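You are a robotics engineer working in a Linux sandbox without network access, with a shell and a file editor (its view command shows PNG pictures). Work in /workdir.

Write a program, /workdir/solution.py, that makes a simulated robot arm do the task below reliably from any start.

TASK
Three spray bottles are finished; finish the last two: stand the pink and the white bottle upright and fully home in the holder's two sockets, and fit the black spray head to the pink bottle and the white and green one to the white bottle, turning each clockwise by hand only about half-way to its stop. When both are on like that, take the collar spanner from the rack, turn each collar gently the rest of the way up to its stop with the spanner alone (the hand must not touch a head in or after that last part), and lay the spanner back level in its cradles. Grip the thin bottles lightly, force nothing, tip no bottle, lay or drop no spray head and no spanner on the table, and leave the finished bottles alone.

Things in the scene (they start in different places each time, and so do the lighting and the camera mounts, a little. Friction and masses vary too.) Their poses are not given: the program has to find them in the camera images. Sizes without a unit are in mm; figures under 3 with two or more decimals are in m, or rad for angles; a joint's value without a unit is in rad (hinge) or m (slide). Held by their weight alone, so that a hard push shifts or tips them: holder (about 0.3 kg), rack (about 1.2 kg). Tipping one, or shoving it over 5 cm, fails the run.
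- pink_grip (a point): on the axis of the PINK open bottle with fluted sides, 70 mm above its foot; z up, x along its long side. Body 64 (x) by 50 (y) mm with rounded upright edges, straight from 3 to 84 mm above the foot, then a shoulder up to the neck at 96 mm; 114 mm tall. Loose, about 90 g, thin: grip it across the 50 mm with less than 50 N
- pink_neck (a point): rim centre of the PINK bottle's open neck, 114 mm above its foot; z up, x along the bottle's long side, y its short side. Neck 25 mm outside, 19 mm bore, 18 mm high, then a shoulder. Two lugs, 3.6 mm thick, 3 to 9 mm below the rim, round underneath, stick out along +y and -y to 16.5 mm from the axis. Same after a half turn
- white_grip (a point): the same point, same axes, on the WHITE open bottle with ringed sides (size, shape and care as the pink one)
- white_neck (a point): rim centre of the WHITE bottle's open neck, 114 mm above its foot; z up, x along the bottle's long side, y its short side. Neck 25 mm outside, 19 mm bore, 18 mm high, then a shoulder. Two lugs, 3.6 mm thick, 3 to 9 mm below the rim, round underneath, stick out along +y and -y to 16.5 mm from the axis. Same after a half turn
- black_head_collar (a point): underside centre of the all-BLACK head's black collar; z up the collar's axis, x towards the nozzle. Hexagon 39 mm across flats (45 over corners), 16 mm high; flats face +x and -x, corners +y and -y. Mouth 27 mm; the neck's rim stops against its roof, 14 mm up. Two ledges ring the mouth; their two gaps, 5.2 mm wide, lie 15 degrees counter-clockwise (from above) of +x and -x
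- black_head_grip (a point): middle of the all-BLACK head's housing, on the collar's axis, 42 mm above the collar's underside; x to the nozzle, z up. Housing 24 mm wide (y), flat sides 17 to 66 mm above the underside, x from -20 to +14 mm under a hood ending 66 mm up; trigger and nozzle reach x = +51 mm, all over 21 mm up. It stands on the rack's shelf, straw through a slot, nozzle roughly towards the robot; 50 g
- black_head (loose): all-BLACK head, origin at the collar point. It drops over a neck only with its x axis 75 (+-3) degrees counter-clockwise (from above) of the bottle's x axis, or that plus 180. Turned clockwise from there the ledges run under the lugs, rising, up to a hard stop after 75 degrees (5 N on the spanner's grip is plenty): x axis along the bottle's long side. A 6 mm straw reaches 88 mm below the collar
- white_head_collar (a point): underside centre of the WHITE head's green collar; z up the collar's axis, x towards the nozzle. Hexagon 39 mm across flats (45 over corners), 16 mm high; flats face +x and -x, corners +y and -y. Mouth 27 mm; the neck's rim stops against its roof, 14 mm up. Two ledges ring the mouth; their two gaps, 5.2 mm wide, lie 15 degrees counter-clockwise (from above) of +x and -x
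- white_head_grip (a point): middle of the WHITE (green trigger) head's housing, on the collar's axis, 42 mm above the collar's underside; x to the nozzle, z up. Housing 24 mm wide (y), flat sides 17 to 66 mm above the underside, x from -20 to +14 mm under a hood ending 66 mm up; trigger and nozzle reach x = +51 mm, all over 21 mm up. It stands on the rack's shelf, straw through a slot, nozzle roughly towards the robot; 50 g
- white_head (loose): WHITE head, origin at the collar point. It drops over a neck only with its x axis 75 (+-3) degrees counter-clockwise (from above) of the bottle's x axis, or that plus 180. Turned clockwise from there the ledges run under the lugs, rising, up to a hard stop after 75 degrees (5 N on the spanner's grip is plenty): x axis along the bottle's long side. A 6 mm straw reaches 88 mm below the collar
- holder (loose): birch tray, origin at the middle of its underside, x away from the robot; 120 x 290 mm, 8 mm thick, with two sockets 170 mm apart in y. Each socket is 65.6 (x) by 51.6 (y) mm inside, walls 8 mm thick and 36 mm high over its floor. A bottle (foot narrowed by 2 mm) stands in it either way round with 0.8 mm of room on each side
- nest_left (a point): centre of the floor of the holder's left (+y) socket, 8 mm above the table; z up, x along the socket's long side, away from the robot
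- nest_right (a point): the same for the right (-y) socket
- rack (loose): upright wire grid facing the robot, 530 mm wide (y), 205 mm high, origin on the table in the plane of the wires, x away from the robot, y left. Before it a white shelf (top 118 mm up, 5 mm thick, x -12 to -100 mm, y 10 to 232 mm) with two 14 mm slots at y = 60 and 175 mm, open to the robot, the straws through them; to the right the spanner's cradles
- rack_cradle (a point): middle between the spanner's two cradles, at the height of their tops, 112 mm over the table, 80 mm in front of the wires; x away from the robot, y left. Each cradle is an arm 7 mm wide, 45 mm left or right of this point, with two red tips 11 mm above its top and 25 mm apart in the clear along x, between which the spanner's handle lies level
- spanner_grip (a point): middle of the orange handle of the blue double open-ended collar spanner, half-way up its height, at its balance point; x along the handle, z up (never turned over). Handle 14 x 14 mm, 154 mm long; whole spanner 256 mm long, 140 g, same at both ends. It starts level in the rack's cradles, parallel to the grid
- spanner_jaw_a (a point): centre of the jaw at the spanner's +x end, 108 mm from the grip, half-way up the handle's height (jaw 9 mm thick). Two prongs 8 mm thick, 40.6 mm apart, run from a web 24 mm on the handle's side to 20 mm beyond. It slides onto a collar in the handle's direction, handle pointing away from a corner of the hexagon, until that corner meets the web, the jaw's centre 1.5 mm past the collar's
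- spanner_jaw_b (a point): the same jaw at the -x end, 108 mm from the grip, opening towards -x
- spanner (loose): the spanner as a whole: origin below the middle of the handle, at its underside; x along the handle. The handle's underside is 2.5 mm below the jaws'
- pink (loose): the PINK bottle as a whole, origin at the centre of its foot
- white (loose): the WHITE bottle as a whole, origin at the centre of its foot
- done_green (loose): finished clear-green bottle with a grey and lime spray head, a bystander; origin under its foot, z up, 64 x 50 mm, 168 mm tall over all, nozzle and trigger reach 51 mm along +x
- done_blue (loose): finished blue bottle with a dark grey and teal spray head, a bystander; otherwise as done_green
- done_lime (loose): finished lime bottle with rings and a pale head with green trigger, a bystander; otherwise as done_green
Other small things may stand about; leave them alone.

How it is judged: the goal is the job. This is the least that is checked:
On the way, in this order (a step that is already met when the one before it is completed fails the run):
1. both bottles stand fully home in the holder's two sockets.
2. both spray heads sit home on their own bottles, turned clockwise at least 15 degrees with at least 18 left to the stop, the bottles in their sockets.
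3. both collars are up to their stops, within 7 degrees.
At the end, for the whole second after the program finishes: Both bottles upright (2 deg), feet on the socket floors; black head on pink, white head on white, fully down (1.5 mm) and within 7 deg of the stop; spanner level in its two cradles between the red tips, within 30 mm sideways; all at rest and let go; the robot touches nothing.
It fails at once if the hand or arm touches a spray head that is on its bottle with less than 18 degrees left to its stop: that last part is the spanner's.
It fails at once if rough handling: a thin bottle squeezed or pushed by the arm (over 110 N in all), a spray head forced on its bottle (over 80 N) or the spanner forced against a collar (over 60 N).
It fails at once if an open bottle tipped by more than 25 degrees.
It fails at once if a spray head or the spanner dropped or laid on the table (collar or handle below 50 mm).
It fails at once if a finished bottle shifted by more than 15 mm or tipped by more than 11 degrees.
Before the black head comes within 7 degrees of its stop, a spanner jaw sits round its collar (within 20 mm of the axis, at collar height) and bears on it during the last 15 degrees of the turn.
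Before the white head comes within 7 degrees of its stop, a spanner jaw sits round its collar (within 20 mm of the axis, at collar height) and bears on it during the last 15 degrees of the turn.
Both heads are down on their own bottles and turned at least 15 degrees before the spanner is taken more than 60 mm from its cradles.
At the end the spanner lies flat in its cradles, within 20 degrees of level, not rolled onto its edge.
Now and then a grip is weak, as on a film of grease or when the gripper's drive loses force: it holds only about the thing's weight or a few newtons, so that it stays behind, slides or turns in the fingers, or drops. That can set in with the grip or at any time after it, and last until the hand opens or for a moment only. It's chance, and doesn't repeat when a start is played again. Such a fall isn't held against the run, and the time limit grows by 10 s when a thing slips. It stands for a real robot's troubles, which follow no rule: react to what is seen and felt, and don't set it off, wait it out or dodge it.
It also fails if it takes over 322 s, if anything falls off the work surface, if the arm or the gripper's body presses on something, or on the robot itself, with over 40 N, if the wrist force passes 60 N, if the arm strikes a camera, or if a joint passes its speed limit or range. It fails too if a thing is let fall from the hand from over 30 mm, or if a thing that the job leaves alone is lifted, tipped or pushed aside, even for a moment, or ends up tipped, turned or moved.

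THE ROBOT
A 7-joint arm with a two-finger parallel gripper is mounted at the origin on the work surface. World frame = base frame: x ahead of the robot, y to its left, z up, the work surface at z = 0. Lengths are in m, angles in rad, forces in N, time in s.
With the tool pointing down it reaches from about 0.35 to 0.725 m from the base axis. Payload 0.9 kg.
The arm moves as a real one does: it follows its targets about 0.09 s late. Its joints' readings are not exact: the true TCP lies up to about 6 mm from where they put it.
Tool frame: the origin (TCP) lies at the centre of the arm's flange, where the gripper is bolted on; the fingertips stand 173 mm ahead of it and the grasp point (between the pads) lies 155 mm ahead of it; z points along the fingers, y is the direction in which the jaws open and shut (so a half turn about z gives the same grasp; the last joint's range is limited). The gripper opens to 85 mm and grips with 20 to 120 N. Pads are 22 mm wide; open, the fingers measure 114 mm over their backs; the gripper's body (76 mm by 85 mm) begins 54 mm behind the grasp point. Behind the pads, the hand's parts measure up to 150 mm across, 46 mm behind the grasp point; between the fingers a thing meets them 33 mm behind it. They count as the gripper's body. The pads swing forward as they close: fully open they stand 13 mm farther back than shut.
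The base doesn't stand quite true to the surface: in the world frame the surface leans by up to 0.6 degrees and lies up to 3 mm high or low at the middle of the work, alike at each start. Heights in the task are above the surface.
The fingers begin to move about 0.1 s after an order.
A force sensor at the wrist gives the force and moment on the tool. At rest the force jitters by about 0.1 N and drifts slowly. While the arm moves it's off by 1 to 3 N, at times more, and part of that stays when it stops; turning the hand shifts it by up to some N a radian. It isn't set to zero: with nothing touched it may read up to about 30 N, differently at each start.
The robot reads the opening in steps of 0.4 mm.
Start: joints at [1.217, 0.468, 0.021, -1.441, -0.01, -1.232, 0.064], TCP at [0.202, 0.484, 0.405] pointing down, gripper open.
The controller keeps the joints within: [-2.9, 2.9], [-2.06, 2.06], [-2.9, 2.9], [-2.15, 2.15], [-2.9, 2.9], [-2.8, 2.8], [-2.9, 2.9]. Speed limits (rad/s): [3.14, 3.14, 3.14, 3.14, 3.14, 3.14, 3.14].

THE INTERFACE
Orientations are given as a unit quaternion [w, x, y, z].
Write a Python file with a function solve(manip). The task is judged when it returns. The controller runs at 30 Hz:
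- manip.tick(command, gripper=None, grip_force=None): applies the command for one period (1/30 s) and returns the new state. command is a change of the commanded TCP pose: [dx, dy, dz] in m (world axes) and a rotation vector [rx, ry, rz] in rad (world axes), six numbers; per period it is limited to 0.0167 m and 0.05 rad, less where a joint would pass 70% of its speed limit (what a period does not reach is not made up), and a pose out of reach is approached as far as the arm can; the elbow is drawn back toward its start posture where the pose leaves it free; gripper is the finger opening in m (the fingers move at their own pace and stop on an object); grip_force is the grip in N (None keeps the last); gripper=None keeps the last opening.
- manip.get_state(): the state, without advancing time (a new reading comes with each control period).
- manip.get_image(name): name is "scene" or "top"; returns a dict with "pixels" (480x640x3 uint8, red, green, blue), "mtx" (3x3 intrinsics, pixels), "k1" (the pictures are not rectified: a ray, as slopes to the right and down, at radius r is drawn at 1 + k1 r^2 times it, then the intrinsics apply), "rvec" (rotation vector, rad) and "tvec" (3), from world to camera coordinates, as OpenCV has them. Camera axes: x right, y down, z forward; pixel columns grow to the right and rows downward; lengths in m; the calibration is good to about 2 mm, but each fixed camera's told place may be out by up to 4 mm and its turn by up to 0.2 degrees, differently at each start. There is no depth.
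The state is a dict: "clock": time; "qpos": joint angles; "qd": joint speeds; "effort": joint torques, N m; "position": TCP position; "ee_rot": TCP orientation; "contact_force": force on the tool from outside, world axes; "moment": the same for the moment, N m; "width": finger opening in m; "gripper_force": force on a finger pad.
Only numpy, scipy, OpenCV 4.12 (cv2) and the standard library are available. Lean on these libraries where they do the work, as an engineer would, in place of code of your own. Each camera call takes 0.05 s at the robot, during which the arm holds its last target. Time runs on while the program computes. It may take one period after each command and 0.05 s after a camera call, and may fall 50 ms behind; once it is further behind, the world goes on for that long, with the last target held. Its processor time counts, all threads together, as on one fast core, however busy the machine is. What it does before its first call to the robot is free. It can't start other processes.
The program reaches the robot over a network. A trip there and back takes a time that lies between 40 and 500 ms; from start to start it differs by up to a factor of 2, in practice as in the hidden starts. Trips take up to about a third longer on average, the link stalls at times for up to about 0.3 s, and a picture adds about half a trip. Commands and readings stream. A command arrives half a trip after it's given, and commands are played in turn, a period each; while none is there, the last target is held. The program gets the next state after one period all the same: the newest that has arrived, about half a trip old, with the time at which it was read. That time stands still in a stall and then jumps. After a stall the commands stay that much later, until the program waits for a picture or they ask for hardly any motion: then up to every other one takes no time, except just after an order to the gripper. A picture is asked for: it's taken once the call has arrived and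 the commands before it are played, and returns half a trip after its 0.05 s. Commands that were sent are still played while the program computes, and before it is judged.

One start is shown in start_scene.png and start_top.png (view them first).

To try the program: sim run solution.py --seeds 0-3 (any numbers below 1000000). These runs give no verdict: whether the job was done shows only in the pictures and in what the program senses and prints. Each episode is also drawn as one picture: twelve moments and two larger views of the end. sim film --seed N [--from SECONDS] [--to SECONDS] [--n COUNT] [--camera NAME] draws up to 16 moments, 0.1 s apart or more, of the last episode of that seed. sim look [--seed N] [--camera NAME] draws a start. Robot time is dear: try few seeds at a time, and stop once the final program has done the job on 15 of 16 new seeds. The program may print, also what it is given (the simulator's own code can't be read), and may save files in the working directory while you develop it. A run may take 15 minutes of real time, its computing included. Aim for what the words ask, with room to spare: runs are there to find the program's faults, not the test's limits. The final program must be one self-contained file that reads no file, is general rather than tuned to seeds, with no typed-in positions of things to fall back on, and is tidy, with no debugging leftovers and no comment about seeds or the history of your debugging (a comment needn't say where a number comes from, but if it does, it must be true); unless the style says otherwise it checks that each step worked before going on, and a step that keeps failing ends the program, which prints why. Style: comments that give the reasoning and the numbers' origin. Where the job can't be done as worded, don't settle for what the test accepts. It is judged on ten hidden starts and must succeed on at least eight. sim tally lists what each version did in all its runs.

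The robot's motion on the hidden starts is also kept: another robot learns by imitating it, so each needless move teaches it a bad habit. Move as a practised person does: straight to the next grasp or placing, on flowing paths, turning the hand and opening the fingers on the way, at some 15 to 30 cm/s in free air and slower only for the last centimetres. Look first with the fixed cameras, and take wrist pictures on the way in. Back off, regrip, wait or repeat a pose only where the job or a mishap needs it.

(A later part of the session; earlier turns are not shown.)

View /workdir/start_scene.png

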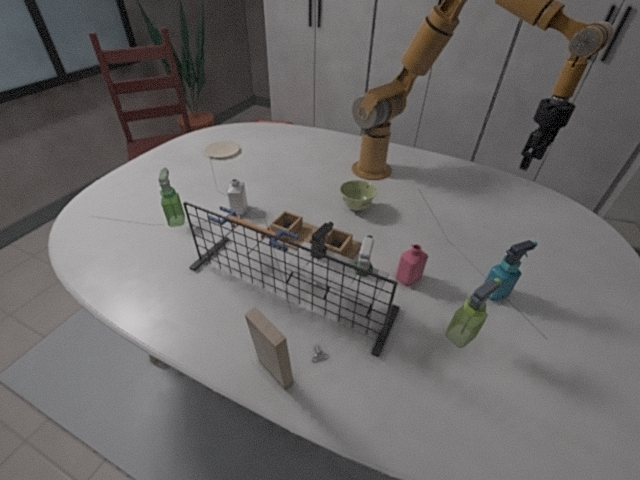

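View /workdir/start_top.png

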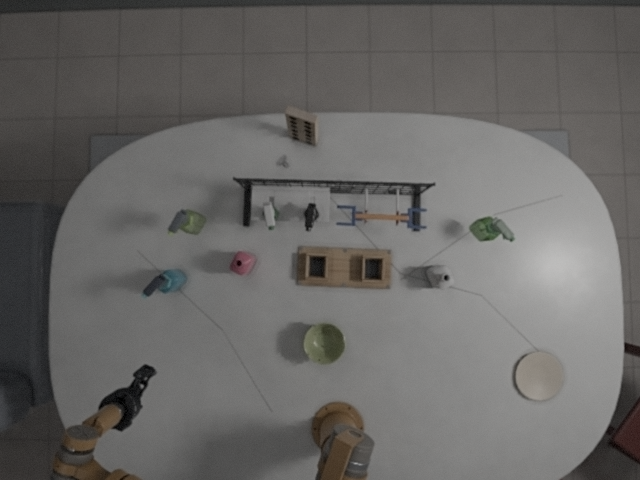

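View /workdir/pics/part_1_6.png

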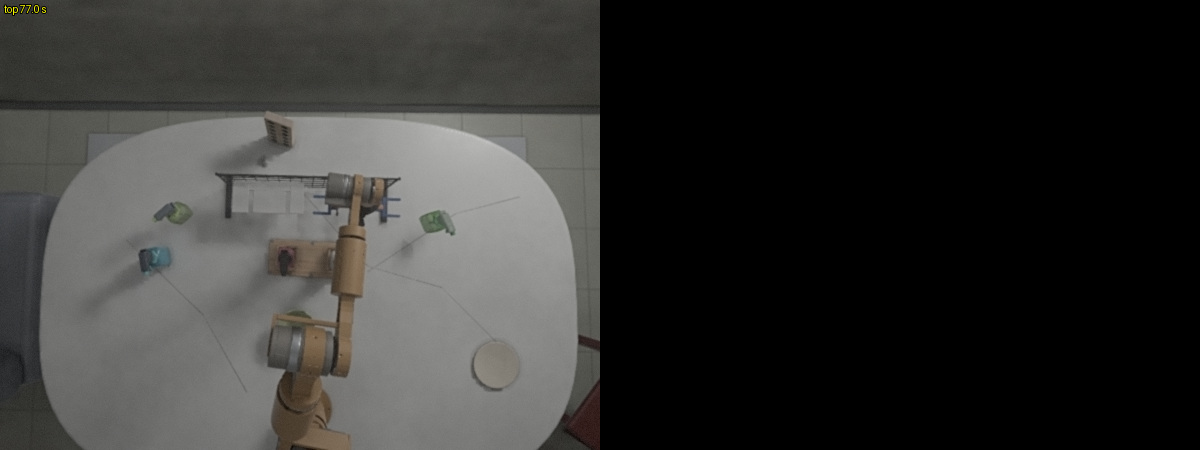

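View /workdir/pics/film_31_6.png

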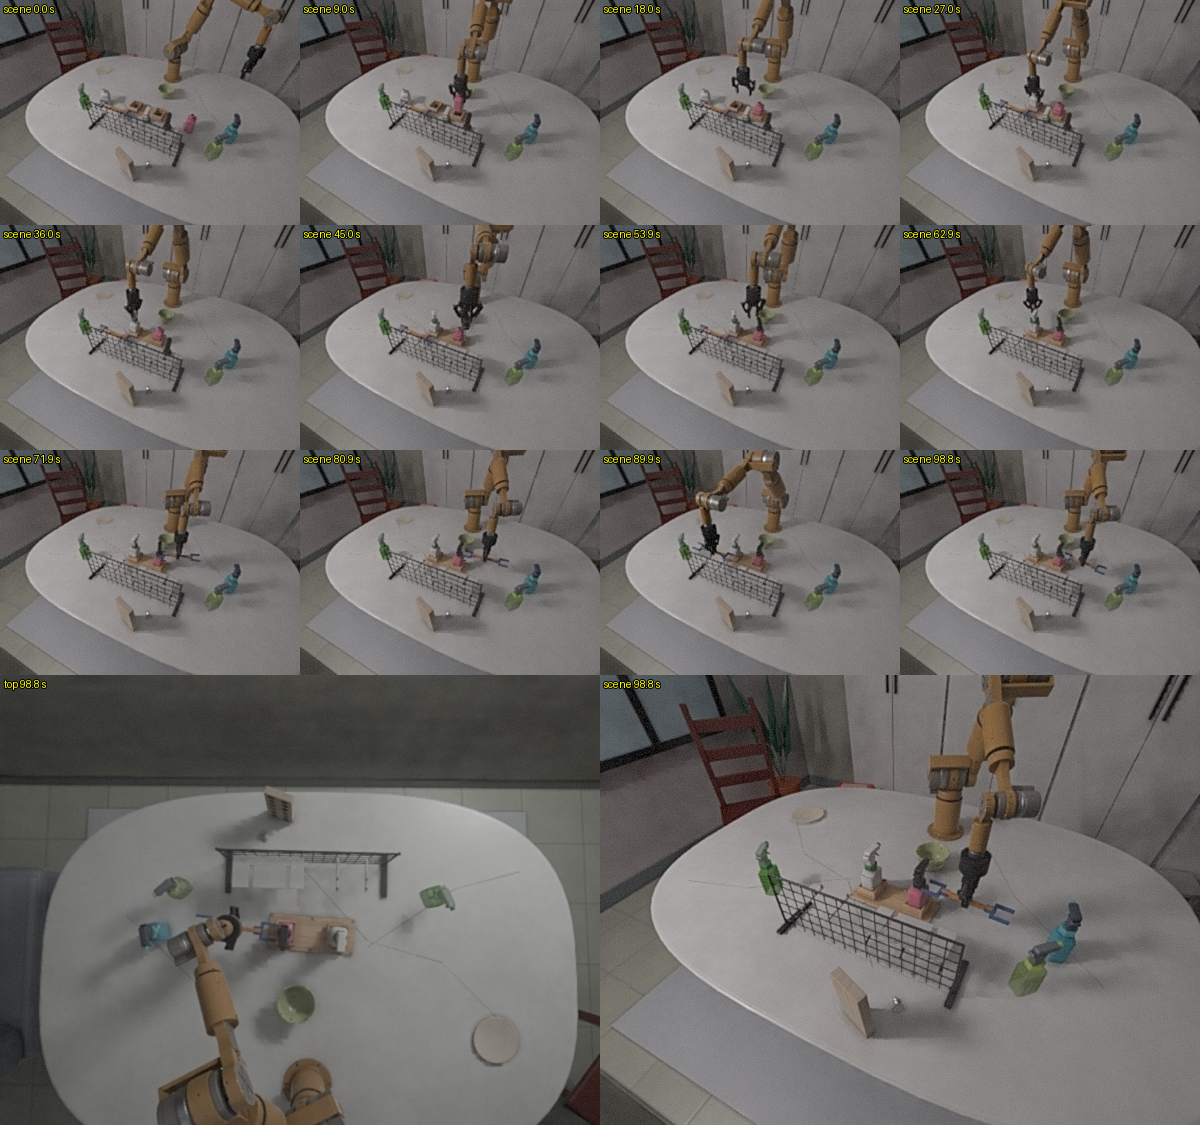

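```bash
cd /workdir && sim film --seed 6 --from 89 --to 90 --n 1 --camera top && python3 - <<'E'
import cv2,numpy as np
a=cv2.imread('pics/part_1_6.png')[225:295,250:360]
b=cv2.imread('pics/part_2_6.png')[225:295,250:360]
c=cv2.imread('pics/film_31_6.png')[900:970,250:360]
cv2.imwrite('pics/p.png',np.hstack([cv2.resize((255*(x/180.).clip(0,1)**.7).astype(np.uint8),None,fx=6,fy=6,interpolation=cv2.INTER_CUBIC) for x in (a,b,c)]))
E
```

View /workdir/pics/p.png

```text
picture: /workdir/pics/part_2_6.png
```

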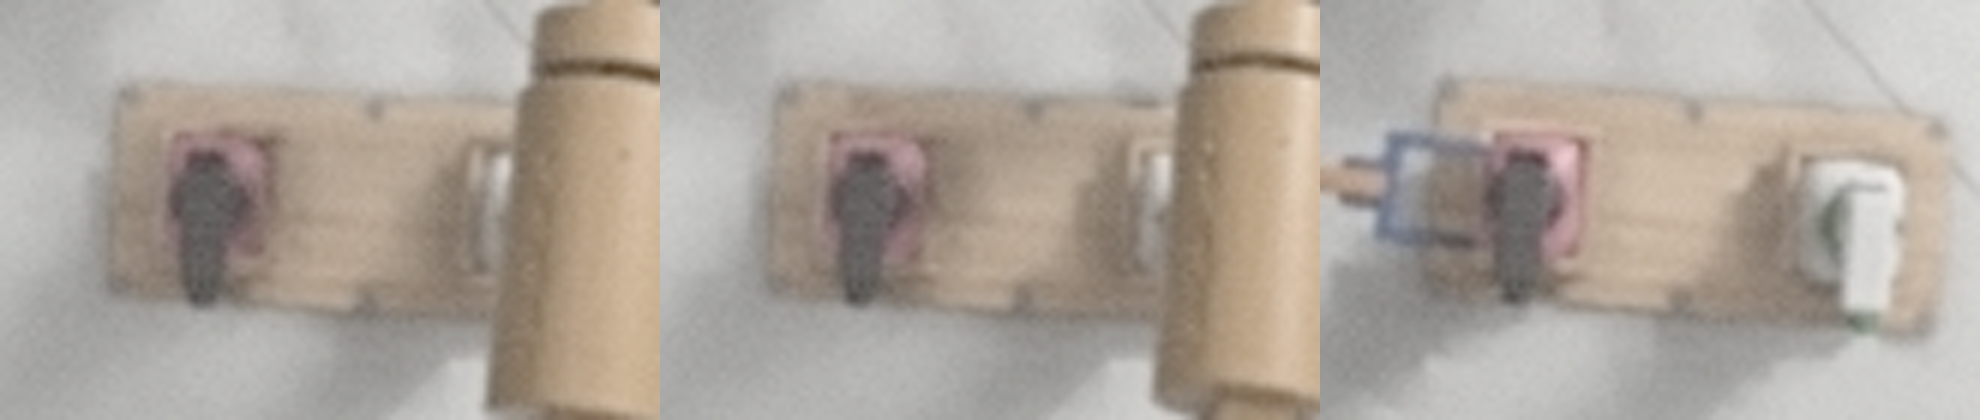

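```bash
cd /workdir && python3 - <<'E'
import pickle,numpy as np
np.set_printoptions(precision=2,suppress=True,linewidth=200)
for n in (7,8,9):
    L=pickle.load(open(f'data/r{n}.pkl','rb'))
    print('-----',n)
    for f in L['fits']:
        if f['t']<58: print('%.1f %-5s %-12s %-12s %d q%.2f d%.1f'%(f['t'],f['cam'],f['name'],f['carrier'].get(f['name']),f['ok'],f['q'],f['d']),f['su'],f['sd']/np.array([1,1,.01745])[:len(f['sd'])])
im=L['pics'][1][1]
import cv2
for k in (0,1):
    im=L['pics'][k][1];R=cv2.Rodrigues(np.array(im['rvec']))[0];print(-R.T@np.ravel(im['tvec']),R,im['mtx'])
E
```

```text
----- 7
0.8 top   left socket  holder       1 q0.61 d0.3 [ 0.64 -0.23] [0.03 0.04]
0.8 top   right socket holder       1 q0.70 d1.7 [-0.34  1.34] [0.02 0.03]
0.9 top   spanner      None         1 q0.61 d0.7 [ 0.39 -0.08 -1.11] [0.03 0.02 0.03]
1.1 top   pink         None         1 q0.42 d1.0 [ -0.1   -1.04 -31.98] [0.05 0.04 0.32]
1.1 top   pink         None         1 q0.43 d0.2 [-0.03 -0.14 -0.45] [0.04 0.04 0.33]
1.2 top   white        None         1 q0.29 d0.9 [ 0.17 -0.11 30.75] [0.04 0.04 0.35]
1.2 top   white        None         1 q0.29 d0.0 [ 0.03 -0.   -0.1 ] [0.04 0.04 0.35]
1.3 top   black head   None         1 q0.78 d0.6 [-1.25  0.7  -6.4 ] [0.02 0.03 0.12]
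1.3 top   black head   None         1 q0.76 d0.2 [0.   0.12 0.17] [0.02 0.03 0.12]
1.3 top   white head   None         1 q0.75 d1.0 [0.28 2.08 9.95] [0.03 0.03 0.15]
1.3 top   white head   None         1 q0.75 d0.3 [-0.04  0.16  0.57] [0.03 0.03 0.16]
1.3 scene left socket  holder       1 q0.45 d0.6 [-0.6  -0.27] [0.04 0.03]
1.4 scene right socket holder       1 q0.61 d2.2 [-0.61  0.23] [0.03 0.02]
1.4 scene pink         None         1 q0.79 d1.2 [-0.02  0.07  2.14] [0.02 0.03 0.39]
1.4 scene white        None         1 q0.34 d1.8 [ 0.44 -0.22 -2.15] [0.04 0.04 0.31]
1.4 scene black head   None         1 q0.49 d0.6 [ 0.01 -0.17 -0.18] [0.04 0.04 0.21]
1.4 scene white head   None         1 q0.54 d1.3 [-0.11  0.34  0.04] [0.03 0.03 0.16]
1.5 scene spanner      None         1 q0.44 d1.6 [ 0.4  -0.19  0.12] [0.05 0.03 0.07]
1.5 scene hand         None         1 q0.61 d0.2 [0.16 0.07] [0.02 0.03]
1.6 top   hand         None         1 q0.71 d1.6 [-0.41 -0.77] [0.02 0.02]
5.4 top   hand         None         1 q0.77 d0.1 [-0.02  0.02] [0.02 0.02]
5.4 top   left socket  holder       1 q0.66 d0.2 [0.03 0.02] [0.03 0.04]
5.5 top   right socket holder       1 q0.72 d1.1 [-0.12  0.18] [0.02 0.03]
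5.5 scene hand         None         1 q0.73 d0.5 [0.11 0.02] [0.01 0.01]
5.5 scene left socket  holder       1 q0.41 d0.8 [0.18 0.  ] [0.05 0.04]
5.5 scene right socket holder       1 q0.64 d0.9 [-0.15  0.07] [0.02 0.02]
7.6 scene hand         None         1 q0.67 d0.7 [-0.1  -0.07] [0.01 0.01]
7.6 scene left socket  holder       1 q0.37 d3.8 [-3.08  3.72] [0.13 0.08]
7.6 scene left socket  holder       0 q0.37 d17.7 [-3.07  3.7 ] [0.13 0.08]
7.6 scene right socket holder       1 q0.61 d0.7 [-0.13  0.  ] [0.03 0.03]
7.7 scene white        hand         1 q0.49 d1.0 [-0.13 -0.01  1.41] [0.07 0.08 0.41]
20.9 top   hand         None         0 q0.71 d-1.0 [0. 0.] [0.22 0.38]
20.9 top   right socket holder       1 q0.74 d0.8 [0.03 0.27] [0.02 0.03]
20.9 top   white        left socket  1 q0.46 d0.9 [ 0.13 -0.23] [0.05 0.04]
23.2 scene hand         None         1 q0.72 d1.8 [0.19 0.21] [0.01 0.01]
23.2 scene right socket holder       1 q0.43 d1.5 [-0.19 -0.31] [0.05 0.05]
23.2 scene white        left socket  1 q0.45 d0.9 [0.09 0.21] [0.05 0.04]
23.2 scene pink         hand         1 q0.67 d0.8 [ 0.25 -0.2   0.08] [0.03 0.06 0.17]
38.6 scene hand         None         1 q0.66 d1.1 [-0.13  0.09] [0.01 0.01]
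38.6 scene pink         right socket 1 q0.58 d0.8 [-0.03  0.21] [0.05 0.04]
38.6 scene white        left socket  1 q0.43 d0.3 [-0.03  0.08] [0.05 0.04]
38.6 scene black head   hand         1 q0.79 d2.1 [-0.31 -0.27  0.53] [0.02 0.03 0.08]
49.4 scene hand         None         1 q0.53 d2.4 [0.1  0.32] [0.01 0.02]
49.4 scene white        left socket  1 q0.38 d0.2 [0.01 0.07] [0.05 0.04]
49.4 scene black head   pink         1 q0.72 d1.0 [-0.26 -0.05 -0.34] [0.03 0.04 0.14]
49.4 scene white head   hand         1 q0.28 d1.9 [-3.26  3.05  0.59] [0.11 0.17 0.35]
49.5 scene white head   hand         0 q0.26 d10.0 [-3.39  3.23  0.99] [0.1  0.15 0.31]
49.5 scene white head   hand         1 q0.27 d3.9 [-4.9   8.28  8.92] [0.06 0.14 0.23]
49.5 scene white head   hand         1 q0.39 d3.1 [ 1.54 -4.98  0.98] [0.07 0.06 0.25]
----- 8
1.0 top   left socket  holder       1 q0.67 d0.2 [ 0.35 -0.41] [0.03 0.05]
1.1 top   right socket holder       1 q0.75 d0.3 [-0.07  0.21] [0.02 0.03]
1.1 top   spanner      None         1 q0.60 d0.5 [0.31 0.03 0.76] [0.04 0.02 0.03]
1.2 top   pink         None         1 q0.48 d0.7 [ -0.47  -0.27 -23.45] [0.04 0.04 0.33]
1.2 top   pink         None         1 q0.47 d0.1 [-0.06 -0.07  0.11] [0.05 0.04 0.34]
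1.4 top   white        None         1 q0.32 d1.0 [-0.84 -0.24 31.34] [0.04 0.04 0.29]
1.4 top   white        None         1 q0.31 d0.0 [-0.03 -0.01  0.03] [0.05 0.05 0.31]
1.5 top   black head   None         1 q0.68 d0.6 [ 1.43  0.35 -1.93] [0.03 0.04 0.14]
1.5 top   white head   None         1 q0.73 d0.7 [ 0.91  0.84 -5.26] [0.03 0.04 0.16]
1.5 top   white head   None         1 q0.74 d0.2 [0.13 0.11 0.34] [0.03 0.04 0.16]
1.5 scene left socket  holder       1 q0.41 d0.5 [ 0.33 -0.44] [0.05 0.04]
1.6 scene right socket holder       1 q0.70 d1.8 [-0.54  0.18] [0.02 0.02]
1.6 scene pink         None         1 q0.69 d2.7 [-0.7   0.34 -2.71] [0.03 0.03 0.44]
1.7 scene white        None         1 q0.44 d2.2 [ 0.34 -0.29  2.76] [0.04 0.04 0.27]
1.7 scene black head   None         1 q0.48 d1.7 [ 0.05 -0.01  1.59] [0.05 0.04 0.21]
1.7 scene white head   None         1 q0.53 d1.3 [-0.33  0.12  0.56] [0.04 0.03 0.2 ]
1.7 scene spanner      None         1 q0.47 d0.2 [ 0.    0.04 -0.01] [0.05 0.03 0.06]
1.8 scene hand         None         1 q0.66 d0.3 [ 0.14 -0.14] [0.02 0.03]
1.8 top   hand         None         1 q0.75 d0.7 [-0.32  0.08] [0.02 0.02]
6.3 top   hand         None         1 q0.77 d0.9 [-0.    0.29] [0.03 0.02]
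6.3 top   left socket  holder       1 q0.68 d0.8 [-0.03 -0.21] [0.02 0.05]
6.3 top   right socket holder       1 q0.77 d0.5 [ 0.06 -0.07] [0.02 0.03]
6.4 scene hand         None         1 q0.70 d0.9 [ 0.19 -0.  ] [0.01 0.02]
6.4 scene left socket  holder       1 q0.42 d1.8 [0.39 0.07] [0.05 0.04]
6.4 scene right socket holder       1 q0.70 d0.1 [ 0.01 -0.  ] [0.02 0.02]
8.9 scene hand         None         1 q0.61 d0.2 [ 0.01 -0.03] [0.01 0.02]
9.0 scene left socket  holder       0 q-0.05 d-1.0 [0. 0.] [0.19 0.15]
9.0 scene right socket holder       1 q0.69 d0.2 [-0.02 -0.02] [0.03 0.02]
9.0 scene white        hand         1 q0.47 d1.1 [-0.03 -0.47  0.67] [0.04 0.07 0.29]
20.3 top   hand         None         1 q0.70 d1.2 [-0.13  0.48] [0.1  0.08]
20.4 top   right socket holder       1 q0.59 d1.6 [-0.15  0.42] [0.02 0.05]
20.4 top   white        left socket  1 q0.59 d1.3 [ 0.24 -0.29] [0.05 0.04]
22.8 scene hand         None         1 q0.68 d2.7 [0.39 0.14] [0.01 0.02]
22.8 scene right socket holder       1 q0.56 d1.3 [-0.3  -0.04] [0.05 0.05]
22.8 scene white        left socket  1 q0.44 d1.4 [0.34 0.23] [0.06 0.05]
22.9 scene pink         hand         1 q0.65 d1.0 [0.29 0.24 0.2 ] [0.04 0.05 0.22]
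45.5 scene hand         None         1 q0.59 d2.1 [-0.3   0.07] [0.02 0.02]
45.5 scene pink         right socket 1 q0.49 d1.2 [-0.23  0.25] [0.06 0.04]
45.6 scene white        left socket  1 q0.43 d1.5 [-0.61  0.17] [0.06 0.04]
45.6 scene white head   hand         1 q0.54 d1.2 [-0.3   0.06 -0.08] [0.04 0.06 0.15]
57.4 scene hand         None         1 q0.64 d1.2 [0.06 0.16] [0.01 0.02]
57.4 scene pink         right socket 1 q0.52 d0.6 [-0.12  0.11] [0.05 0.04]
57.4 scene white head   white        1 q0.58 d0.7 [ 0.12  0.03 -1.24] [0.04 0.04 0.2 ]
57.4 scene black head   hand         1 q0.83 d1.7 [-0.32 -0.16  0.4 ] [0.02 0.03 0.09]
----- 9
0.9 top   left socket  holder       1 q0.68 d0.1 [-0.12 -0.19] [0.03 0.03]
0.9 top   right socket holder       1 q0.69 d0.4 [ 0.07 -0.54] [0.03 0.03]
0.9 top   spanner      None         1 q0.58 d0.2 [-0.22 -0.42 -0.27] [0.03 0.02 0.03]
1.2 top   pink         None         1 q0.21 d0.3 [ 0.    0.61 -0.87] [0.05 0.07 0.42]
1.3 top   white        None         1 q0.35 d0.7 [-0.31  0.29 24.6 ] [0.03 0.03 0.32]
1.3 top   white        None         1 q0.36 d0.1 [-0.07  0.05  0.2 ] [0.03 0.03 0.31]
1.4 top   black head   None         1 q0.73 d1.0 [-0.85 -0.69  9.52] [0.03 0.03 0.17]
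1.4 top   black head   None         1 q0.72 d0.3 [-0.02  0.02  0.74] [0.03 0.04 0.17]
1.4 top   white head   None         1 q0.74 d0.8 [-0.79 -0.92  7.63] [0.03 0.04 0.14]
1.4 top   white head   None         1 q0.73 d0.1 [-0.09 -0.03  0.24] [0.03 0.04 0.15]
1.4 scene left socket  holder       1 q0.43 d1.1 [0.44 1.15] [0.03 0.03]
1.5 scene right socket holder       1 q0.52 d1.1 [-0.29 -0.01] [0.03 0.03]
1.5 scene pink         None         1 q0.34 d1.0 [ 0.19 -0.18 -1.56] [0.05 0.05 0.34]
1.6 scene white        None         1 q0.45 d0.7 [-0.29 -0.47  3.32] [0.05 0.04 0.43]
1.6 scene white        None         1 q0.45 d2.0 [-0.24 -0.47  1.85] [0.05 0.04 0.45]
1.6 scene black head   None         1 q0.58 d1.4 [-0.22 -0.13  1.14] [0.03 0.05 0.18]
1.6 scene white head   None         1 q0.50 d2.1 [-0.64  0.1  -0.21] [0.05 0.04 0.22]
1.7 scene spanner      None         1 q0.39 d3.4 [-0.23  0.74 -1.2 ] [0.07 0.04 0.1 ]
1.8 scene hand         None         1 q0.65 d0.9 [-0.77 -0.06] [0.02 0.02]
1.8 top   hand         None         1 q0.74 d0.5 [-0.    0.35] [0.02 0.02]
6.0 top   hand         None         1 q0.69 d0.7 [-0.16 -0.18] [0.04 0.03]
6.1 top   left socket  holder       1 q0.67 d0.4 [ 0.08 -0.01] [0.03 0.03]
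6.1 top   right socket holder       1 q0.68 d0.5 [ 0.07 -0.03] [0.03 0.03]
6.2 scene hand         None         1 q0.70 d0.4 [0.08 0.04] [0.01 0.01]
6.2 scene left socket  holder       1 q0.44 d1.4 [0.24 0.09] [0.03 0.03]
6.2 scene right socket holder       1 q0.54 d0.4 [-0.07  0.05] [0.03 0.03]
8.5 scene hand         None         1 q0.62 d3.1 [-0.44 -0.29] [0.01 0.02]
8.5 scene left socket  holder       1 q0.36 d0.6 [ 0.13 -0.03] [0.04 0.04]
8.5 scene right socket holder       1 q0.53 d0.2 [ 0.02 -0.03] [0.03 0.03]
8.6 scene pink         hand         1 q0.48 d2.2 [-0.56 -0.71  0.24] [0.05 0.07 0.31]
20.8 top   hand         None         1 q0.70 d1.1 [ 0.16 -0.38] [0.07 0.06]
20.8 top   right socket holder       1 q0.68 d0.8 [ 0.13 -0.14] [0.03 0.03]
20.8 top   pink         left socket  0 q0.11 d-1.0 [0. 0.] [0.07 0.06]
23.2 scene hand         None         1 q0.62 d3.5 [0.5  0.25] [0.01 0.02]
23.2 scene right socket holder       1 q0.50 d0.3 [ 0.05 -0.05] [0.04 0.04]
23.2 scene pink         left socket  1 q0.35 d0.4 [-0.09 -0.09] [0.07 0.06]
23.3 scene white        hand         1 q0.59 d1.0 [-0.04  0.26  0.68] [0.05 0.04 0.21]
33.9 scene hand         None         1 q0.60 d0.4 [ 0.02 -0.06] [0.02 0.02]
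33.9 scene pink         left socket  1 q0.46 d0.1 [0.01 0.03] [0.05 0.05]
33.9 scene white        right socket 1 q0.36 d0.8 [-0.09 -0.19] [0.07 0.06]
34.0 scene white head   hand         1 q0.74 d3.1 [-0.61 -0.2   0.88] [0.02 0.04 0.11]
46.2 scene hand         None         1 q0.57 d0.7 [-0.1  0. ] [0.02 0.02]
46.2 scene pink         left socket  1 q0.40 d0.3 [-0.1   0.01] [0.06 0.05]
46.2 scene white head   white        1 q0.55 d0.4 [0.   0.06 0.65] [0.04 0.03 0.23]
46.3 scene black head   hand         1 q0.52 d0.9 [-0.03  0.02  0.57] [0.04 0.06 0.15]
[0.52 0.04 1.27] [[ 0.01 -1.    0.01]
 [-1.   -0.01 -0.07]
 [ 0.07 -0.01 -1.  ]] [[413.87   0.   321.48]
 [  0.   413.87 238.65]
 [  0.     0.     1.  ]]
[1.15 0.33 0.72] [[-0.43  0.9  -0.01]
 [ 0.63  0.29 -0.72]
 [-0.65 -0.31 -0.69]] [[339.7    0.   317.23]
 [  0.   339.7  237.78]
 [  0.     0.     1.  ]]
```

```bash
cd /workdir && cat meas.py ba2.py; python3 - <<'E'
import pickle
for n in range(7):
    L=pickle.load(open(f'data/r{n}.pkl','rb'))
    print('-----',n,[ (p[0][0],round(p[2]['clock'],1)) for p in L['pics']])
    for t,s in L['notes']:
        if t<48: print('%.1f'%t,s[:110])
E
```

```text
exec(open('f3.py').read().split("for k in (3,4")[0])
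import sys
def meas(k):
    L=pickle.load(open(f'data/r{k}.pkl','rb'));M=[];seen=set();grip={}
    touches=[];prev=0
    for c,g,s in L['states']:
        if prev<=0.01 and s['gripper_force']>3 and s['width']<.06:touches.append((s['clock'],s['qpos']))
        if s['gripper_force']>3 or s['gripper_force']<=.01:prev=s['gripper_force']
    weak=lambda a,b:any(s['gripper_force']<20 for c,g,s in L['states'] if a+.2<s['clock']<b)
    for f in L['fits'][::-1]:
        nm=f['name'];key=(f['npic'],nm)
        if key in seen:continue
        seen.add(key);n,im,s=L['pics'][f['npic']];p=Picture(n,im);car=f['carrier'].get(nm)
        P=f['view']@f['start'];d=dict(run=k,cam=n,name=nm,t=f['t'],start=f['start'],q=f['qpos'],told=p.told,mtx=p.mtx,k1=p.k1,held=[a for a,b in f['carrier'].items() if b=='hand'])
        if nm=='hand':
            if f['sd'].max()>.05:continue
            sh=hand_shape(round(f['opening']*1e3));ax=None
            if n=='scene':
                v=inverse(P)[:3,3]*[1,1,0];ax=v/np.linalg.norm(v)
            m=Match(p,sh,P,2,ax,screens=screens(f,nm));d['kind']='hand'
        elif f['npic']<2:
            sh=SH[nm];m=Match(p,sh,P,2 if n=='top' else 5,UP,screens=screens(f,nm));d['kind']='static'
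        elif car=='hand' and n=='scene':
            tt,q=[x for x in touches if x[0]<f['t']][-1]
            if weak(tt,f['t']):continue
            sh=HEAD_AND_STRAW if 'head' in nm else SH[nm];m=Match(p,sh,P,2,None,screens=screens(f,nm));d.update(kind='held',qg=q)
        else:continue
        if not m.good:continue
        d.update(pixel=m.pixel,turn=m.turn,axis=m.axis,cov=m.cov,centre=sh.centre);M.append(d)
    return M
if __name__=='__main__':
    with Pool(4) as P:R=P.map(meas,list(map(int,sys.argv[1:])))
    pickle.dump(sum(R,[]),open('data/meas.pkl','wb'))
exec(open("t1.py").read().split("\nif __name__")[0])
import sys
from scipy.sparse import lil_matrix
from scipy.optimize._numdiff import approx_derivative
M=pickle.load(open('data/meas.pkl','rb'));B={};S={};OPT=sys.argv[1]
def blk(n,x,s):B[n]=np.array(x,float);S[n]=np.ones(len(x))*s
blk('table',[.003,-.0095,-.0015],[.001,.001,.002]);blk('q',[0]*7,.006);blk('hz',[0],.001)
blk('tool',[0]*4,[.0005,.0005,.003,.003] if 't' in OPT else 1e-7);blk('sag',[0]*2,.003 if 's' in OPT else 1e-7)
for n in('top','scene'):blk('K'+n,[.003,0,0,0],[.002,2e-3,2e-3,.005] if 'k' in OPT else [.002,1e-7,1e-7,1e-7])
for t in('bottle','head','spanner'):blk('held'+t,[0],.0015)
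for m in M:
    blk((m['cam'],m['run']),[0]*6,[.002]*3+[.09*DEG]*3)
    if m['kind']=='static' and m['cam']=='top':blk((m['name'],m['run']),coordinates(m['start'])[[0,1,5]],[1,1,1])
    if m['kind']=='held':blk(('in',m['name'],m['run']),[0,0],[.0002,.0003])
Z={'holder':0,'pink':0,'white':0,'spanner':.112,'black head':.118,'white head':.118}
idx={};n=0
for k in B:idx[k]=slice(n,n+len(B[k]));n+=len(B[k])
x0=np.concatenate(list(B.values()));sg=np.concatenate(list(S.values()))
typ=lambda n:'head' if 'head' in n else 'spanner' if n=='spanner' else 'bottle'
def hand(x,q):
    lk=link_frames(q);sag=np.zeros(7);r=np.hypot(*lk[-1][:2,3]);sag[1]=x[idx['sag']][0]*(r-.5)/.2;sag[3]=x[idx['sag']][1]*(r-np.hypot(*lk[1][:2,3])-.3)/.2
    t=x[idx['tool']];return link_frames(q+x[idx['q']]+sag)[-1]@frame([t[0],t[1],0],[t[2],t[3],0])@GRIP
def one(x,m):
    t=x[idx['table']];T=frame([.5,0,t[0]],[t[1],t[2],0])@frame([-.5,0,0]);c=m['centre']
    if m['kind']=='hand':P=hand(x,m['q'])@frame([0,0,x[idx['hz']][0]])
    else:
        o=x[idx[m['name'],m['run']]];P=T@level([o[0],o[1],Z[m['name']]],o[2])
        if m['kind']=='held':
            r=coordinates(inverse(hand(x,m['qg']))@P);e=x[idx['in',m['name'],m['run']]]
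            P=hand(x,m['q'])@pose_from([r[0]+e[0],0,r[2]+e[1]+x[idx['held'+typ(m['name'])]][0],0,r[4],np.pi*round(r[5]/np.pi)])
    e=x[idx[m['cam'],m['run']]];K=x[idx['K'+m['cam']]]
    X=apply(frame(e[:3],e[3:])@m['told']@P,c);s=X[:2]/X[2];s=s*(1+(m['k1']+K[3])*(s@s))*(1+K[0])+K[1:3]
    r=m['pixel']-(s*m['mtx'][0,0]+m['mtx'][:2,2])
    a=0 if m['axis'] is None else (m['turn']-turn_of(inverse(T@m['start'])@P)@m['axis'])/DEG
    return np.r_[r,a]
for m in M:
    sd=np.sqrt(np.diag(m['cov']));fl=.22 if (m['name'],m['cam'])==('hand','top') else .1
    m['s']=np.r_[np.hypot(fl,3*sd[:2]),np.hypot(.2,3*sd[2]/DEG) if len(sd)>2 else 1]
sc=np.minimum(sg,.01)
def res(z):
    x=x0+z*sc;return np.r_[np.concatenate([one(x,m)/m['s'] for m in M]),(x-x0)/sg]
sp=lil_matrix((3*len(M)+n,n));sp[3*len(M):]=np.eye(n)
for r,m in enumerate(M):
    for b in ['q','hz','tool','sag','table','held'+typ(m['name']),(m['name'],m['run']),('in',m['name'],m['run']),(m['cam'],m['run']),'K'+m['cam']]:
        if b in idx:sp[3*r:3*r+3,idx[b]]=1
z=np.zeros(n)
for it in range(4):
    J=approx_derivative(res,z,sparsity=sp,method='2-point',abs_step=1e-4).toarray();r=res(z);w=np.ones(len(r))
    if it:w[:3*len(M)]=1/np.sqrt(1+r[:3*len(M)]**2/6)
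    z-=np.linalg.lstsq(J*w[:,None],r*w,rcond=None)[0]
sd=np.sqrt(np.diag(np.linalg.inv(J.T@J)))*sc
x=x0+z*sc;print('cost',(6*np.log(1+res(z)**2/6)).sum(),len(M))
np.set_printoptions(precision=2)
for k in B:
    if isinstance(k,str):print(k,x[idx[k]]*1e3,sd[idx[k]]*1e3)
if 'v' in OPT:
  G={}
  for m in M:
    p=m['start'];k=m['name'] if m['kind']=='hand' else typ(m['name']) if m['name']!='holder' else 'holder'
    loc='' if m['kind']=='static' else '%s %s yaw%d %s'%('far' if p[0,3]>.58 else 'mid' if p[0,3]>.3 else 'start','L2' if p[1,3]>.25 else 'L' if p[1,3]>0.02 else 'R' if p[1,3]>-.2 else 'R2',round(np.arctan2(p[1,0],p[0,0])/DEG/65)*65,[typ(h) for h in m['held']])
    G.setdefault((m['kind'],m['cam'],k,loc),[]).append(one(x,m))
  for k in sorted(G):print(*k,np.mean(G[k],0),np.std(G[k],0),len(G[k]))
  for nm in('top','scene'):
    E=np.array([x[idx[k]] for k in idx if k[0]==nm])*1e3;print(nm,E.mean(0),E.std(0))
----- 0 [('t', 0.3), ('s', 0.6), ('t', 4.6), ('s', 5.1), ('s', 7.4)]
5.2 gripped pink 0.04961 36.99 [ -0.1    0.   -68.38   0.     0.82   0.  ]
7.6 hover [-0.05  0.09 42.45  0.6  -4.56  1.36]
8.9 stopped False [ 0.38 -0.53 30.85 -0.58 -1.22 -0.48] [-0.87  0.25  2.05  0.02  0.06 -0.01]
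9.4 settled [ 4.04 -0.39 23.09  0.4  -9.62 -2.53] [ 0.04 -0.03 17.97 -0.15 -0.01 -0.08] [-8.58  1.4  33.83  0.11  
----- 1 [('t', 0.3), ('s', 0.6), ('t', 4.8), ('s', 5.3), ('s', 7.5), ('t', 16.6), ('s', 17.1), ('s', 19.6), ('t', 29.5), ('s', 29.9), ('t', 33.0), ('s', 33.5), ('t', 46.7), ('s', 47.1), ('t', 50.2), ('s', 50.6), ('t', 64.5), ('s', 65.0), ('t', 68.0), ('s', 68.4), ('t', 81.1), ('s', 81.5), ('t', 95.1), ('s', 95.5), ('t', 99.5), ('s', 100.0)]
5.4 gripped pink 0.04961 37.2 [ -0.6    0.   -67.69   0.    -0.16   0.  ]
7.8 hover [ 0.78  0.32 42.3  -0.32 -1.29 -2.99]
12.5 slide True [ 0.25 -0.22 -0.09 -0.39 -0.8   0.41] [ 0.68 -0.19 -0.14 -0.37 -1.52  0.47] -1.739 [-2.57  0.03 12.
17.2 gripped white 0.04961 38.77 [ -0.25   0.   -67.73   0.    -0.19   0.  ]
19.8 hover [-0.13 -0.62 42.25 -1.06  0.11 -0.22]
22.2 slide True [ 0.27  0.35 31.68  0.78 -0.38 -0.29] [ 0.74  0.28 31.34  0.5  -2.12 -0.78] 30.02 [-2.38  1.6  11.1
26.1 slide True [ 0.48  0.29 -0.11  0.51 -1.02 -0.25] [ 0.52  0.31 -0.14  0.44 -1.35 -0.18] -1.803 [-4.25  2.07  9.
30.0 gripped white head 0.0235 50.53 [  -0.57    0.    -42.      0.     -0.77 3141.59]
33.7 hover [  0.    -0.18 109.95  -1.03   0.07  -1.21] [  -0.62    0.    -41.97    0.     -0.66 3141.59]
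40.1 slide True [ 0.21  0.13  0.2   0.57 -0.21 -0.18] [ 0.4   0.26  0.08  1.36 -0.37 -0.34] -1.478 [-2.23  0.32 11.
43.2 turned [ -0.63   0.41   0.17   1.06  -0.99 645.23] [-5.08 -1.1  15.93 -0.04  0.8  -0.04]
47.3 gripped black head 0.0235 49.53 [    0.07     0.     -41.68     0.       0.9  -3141.59]
----- 2 [('t', 0.3), ('s', 0.6), ('t', 4.6), ('s', 5.1), ('s', 7.4), ('t', 19.6), ('s', 20.0), ('s', 22.4), ('t', 37.4), ('s', 37.8), ('t', 40.9), ('s', 41.3), ('t', 54.6), ('s', 54.9), ('t', 58.0), ('s', 58.5), ('t', 73.4), ('s', 73.8), ('t', 77.1), ('s', 77.5), ('t', 90.6), ('s', 91.0), ('t', 104.8), ('s', 105.1), ('t', 109.0), ('s', 109.4)]
5.2 gripped pink 0.04961 36.99 [ -0.15   0.   -68.42   0.     0.89   0.  ]
7.6 hover [ 0.23  0.46 42.11 -0.24 -0.61  1.37]
10.9 slide True [ 0.48 -0.34 30.52 -0.34 -1.64 -0.11] [ 0.59 -0.37 30.34 -0.77 -1.16 -0.15] 28.87 [-4.51  0.85 14.5
15.5 slide True [ 0.47 -0.37 -1.3  -0.4  -1.46 -0.22] [ 0.53 -0.39 -1.32 -0.43 -1.55 -0.1 ] -2.964 [-3.08  0.17  8.
20.1 gripped white 0.04961 37.73 [ -0.34   0.   -68.57   0.     0.75   0.  ]
22.7 hover [ 0.41 -0.61 42.61 -0.38 -1.32 -1.17]
24.3 slide True [ 0.04  0.12 34.32 -0.18  0.29  0.68] [ 0.24  0.12 34.1  -0.43  0.44  0.67] 32.7 [-2.07  1.7  10.1 
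26.3 slide True [ 0.43 -1.28 33.99 -2.87  1.85  2.36] [ 0.52 -1.28 33.94 -3.04  1.49  2.45] 32.37 [-3.06  0.01 12.5
28.2 slide True [ 0.9  -2.28 33.92 -4.26  0.45  1.49] [ 0.94 -2.3  33.89 -4.35  0.37  1.58] 32.23 [-0.41 -0.6   5.6
29.9 slide True [ 0.8  -3.41 33.97 -5.5  -0.    0.7 ] [ 0.89 -3.4  33.91 -5.69 -0.35  0.88] 32.28 [-1.46 -0.68  7.3
33.8 slide True [0.01 0.64 2.6  0.11 0.66 1.  ] [ 0.25  0.59  2.61  0.09 -0.11  1.53] 0.3302 [-2.66  5.28 12.73  1.
37.9 gripped white head 0.0235 50.12 [   -0.41     0.     -42.19     0.      -0.71 -3141.59]
41.5 hover [  0.09  -0.06 109.66   0.09  -1.03  -2.32] [   -0.49     0.     -42.04     0.      -0.77 -3141.59]
----- 3 [('t', 0.4), ('s', 0.8), ('t', 5.0), ('s', 5.3), ('s', 7.7), ('t', 9.3), ('s', 9.7)]
5.5 gripped white 0.04998 1.896 [ -0.17   0.   -69.2    0.    -1.51   0.  ]
7.9 stopped: it is not seen in the fingers
----- 4 [('t', 0.4), ('s', 1.0), ('t', 5.5), ('s', 6.1), ('s', 8.8), ('t', 30.8), ('s', 31.4)]
6.2 gripped white 0.05036 29.57 [  0.52   0.   -69.23   0.    -1.57   0.  ]
10.7 lowered white [-0.01 -0.   31.79 -0.44  1.4  -0.5 ] [-0.5   0.21  1.65  0.    0.06  0.  ] 
11.4 caught [  9.39 -20.95   0.  ] 13.4
13.1 lowered white [ 0.4   0.09 31.79  0.46 -1.13 -0.52] [-0.29  0.13  1.16 -0.03  0.05  0.  ] 
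14.3 caught [  6.32 -12.75   0.  ] 12.1
16.0 lowered white [ 0.71  0.2  31.56  0.41 -1.68 -0.15] [-1.5  -0.74  0.97  0.03  0.22  0.02] 
16.9 caught [ 7.19 -9.86  0.  ] 2.127
18.6 lowered white [ 0.02 -0.24 31.76  0.07 -0.24 -1.11] [ 0.09 -0.42  1.45 -0.06  0.01 -0.01] 
19.8 caught [ 3.39 16.96 -0.  ] 11.87
21.1 lowered white [ 0.17  0.84 31.58 -1.33 -0.45  0.44] [-1.22 -0.78  0.99 -0.14  0.25 -0.01] 
22.3 caught [18.47 17.1  -0.  ] 4.207
23.5 lowered white [ 1.08  2.16 31.5  -1.09 -1.53  2.9 ] [-1.41 -0.26  1.11  0.01  0.29  0.07] 
24.7 caught [13.93 19.1  -0.  ] 10.08
25.6 lowered white [ 1.29  2.78 31.63 -0.72 -1.78  4.03] [ 0.56  0.63  1.1   0.14 -0.07  0.04] 
26.8 caught [-2.59 12.72 -0.  ] 9.692
27.9 lowered white [ 1.02  2.9  31.57 -0.61 -1.97  4.43] [-1.04  0.88  1.53  0.16  0.24  0.  ] 
29.0 caught [-5.45 -0.97 -0.  ] 7.869
29.3 stopped: it will not go in
----- 5 [('t', 0.3), ('s', 0.6), ('t', 4.5), ('s', 5.0), ('s', 7.5), ('t', 17.9), ('s', 18.2), ('s', 20.6), ('t', 32.4), ('s', 32.7), ('s', 35.6), ('t', 45.1), ('s', 45.4), ('s', 48.4), ('t', 59.9), ('s', 60.3), ('t', 70.2), ('s', 70.6), ('t', 79.9), ('s', 80.3), ('t', 83.1), ('s', 83.5)]
5.1 gripped pink 0.04961 30.33 [ -0.38   0.   -68.59   0.    -1.53   0.  ]
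9.3 lowered pink [ 0.32  0.06 31.49  0.12 -0.29 -0.47] [-0.24 -0.11  1.79  0.02  0.04 -0.  ] 
10.5 caught [27.72  4.82 -0.  ] 15.92
13.7 lowered pink [ 0.03 -0.19 -0.26 -0.34  0.46 -0.39] [-0.35 -0.49  1.44 -0.08  0.07  0.02] 
13.7 in holder [-1.07 84.48  8.    0.    0.   -0.39]
18.3 gripped white 0.04961 30.88 [ -0.54   0.   -70.07   0.     0.14   0.  ]
22.3 lowered white [ 0.08 -0.05 31.87 -0.18  0.5  -0.58] [ 0.01  0.1   1.61  0.01  0.06 -0.01] 
23.5 caught [ -8.9  -22.99  -0.01] 12.64
24.6 lowered white [ 0.02 -1.18 31.53 -1.87  1.71 -0.63] [-0.95 -1.29  1.22 -0.35  0.24 -0.01] 
25.8 caught [-12.09 -29.88  -0.01] 8.537
28.5 lowered white [ 0.2   0.44  0.13 -0.21  0.22  0.04] [ 0.01 -0.01  2.2   0.05  0.04  0.  ] 
28.5 in holder [  1.35 -82.36   8.     0.     0.     0.04]
32.8 gripped white head 0.0235 45.93 [   -0.23     0.     -41.96     0.       0.06 -3141.59]
39.7 lowered white head [-0.2   1.13  0.35  2.01 -0.46 -0.5 ] [ 0.1  -0.02  1.66  0.03 -0.03  0.  ] 
41.5 turned [   0.63   -0.15    0.27    1.98    0.28 -641.32] [-0.32  0.02  9.51  0.16 -0.15  0.03]
45.5 gripped black head 0.0235 44.82 [    0.04     0.     -40.49     0.       1.63 -3141.59]
----- 6 [('t', 0.3), ('s', 0.8), ('t', 4.9), ('s', 5.4), ('s', 8.2), ('t', 23.5), ('s', 23.9), ('s', 26.6), ('t', 37.3), ('s', 37.7), ('s', 40.8), ('t', 52.3), ('s', 52.8), ('s', 55.7), ('t', 70.7), ('s', 71.2), ('t', 81.5), ('s', 82.1), ('t', 91.9), ('s', 92.5), ('t', 96.0), ('s', 96.4)]
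5.5 gripped white 0.04998 28.99 [  0.34   0.   -68.94   0.    -2.     0.  ]
10.3 lowered white [ 0.11  0.02 31.57 -0.08  0.47 -0.6 ] [-0.03 -0.07  0.95  0.01  0.03  0.  ] 
11.4 caught [20.55 -9.09 -0.  ] 22.45
13.0 lowered white [ 0.5  -0.05 31.26  0.12 -1.35 -0.55] [-0.9  -0.02  1.27 -0.04  0.18 -0.01] 
13.8 caught [ 25.12 -10.61  -0.  ] 6.987
15.3 lowered white [ 0.15  0.18 31.53  0.18 -0.47 -0.31] [ 0.19 -0.1   1.08  0.01 -0.02 -0.01] 
16.6 caught [-30.31 -15.51   0.  ] 9.127
19.1 lowered white [-0.34 -0.02 -0.3  -0.22  0.92 -0.46] [-1.48 -0.3   2.34 -0.08  0.24 -0.01] 
19.1 in holder [-1.44 87.4   8.    0.    0.   -0.46]
24.2 gripped pink 0.04998 30.74 [ -1.18   0.   -70.47   0.    -0.43   0.  ]
28.5 lowered pink [-0.2  -0.01 31.97 -0.15  0.73 -0.51] [-0.05  0.21  0.95  0.01  0.02  0.01] 
29.7 caught [ 17.54 -13.96   0.02] 14.49
33.3 lowered pink [-0.09  0.06  0.11 -0.12  0.88 -0.4 ] [-0.96  0.44  1.95  0.03  0.16  0.01] 
33.3 in holder [ -1.05 -83.98   8.     0.     0.    -0.4 ]
37.8 gripped black head 0.0235 46.01 [   -0.15     0.     -42.01     0.      -0.21 -3141.59]
42.8 lowered black head [ 0.05 -0.21 13.96  0.48 -0.81 -0.66] [-0.12  0.05  0.93  0.   -0.02  0.  ] 
43.7 caught [-4.8  26.06  0.03] 1.271
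47.0 lowered black head [ 0.07 -0.21  0.3  -0.15 -0.86 -0.6 ] [-0.28  0.16  1.62  0.05  0.07  0.  ]
```

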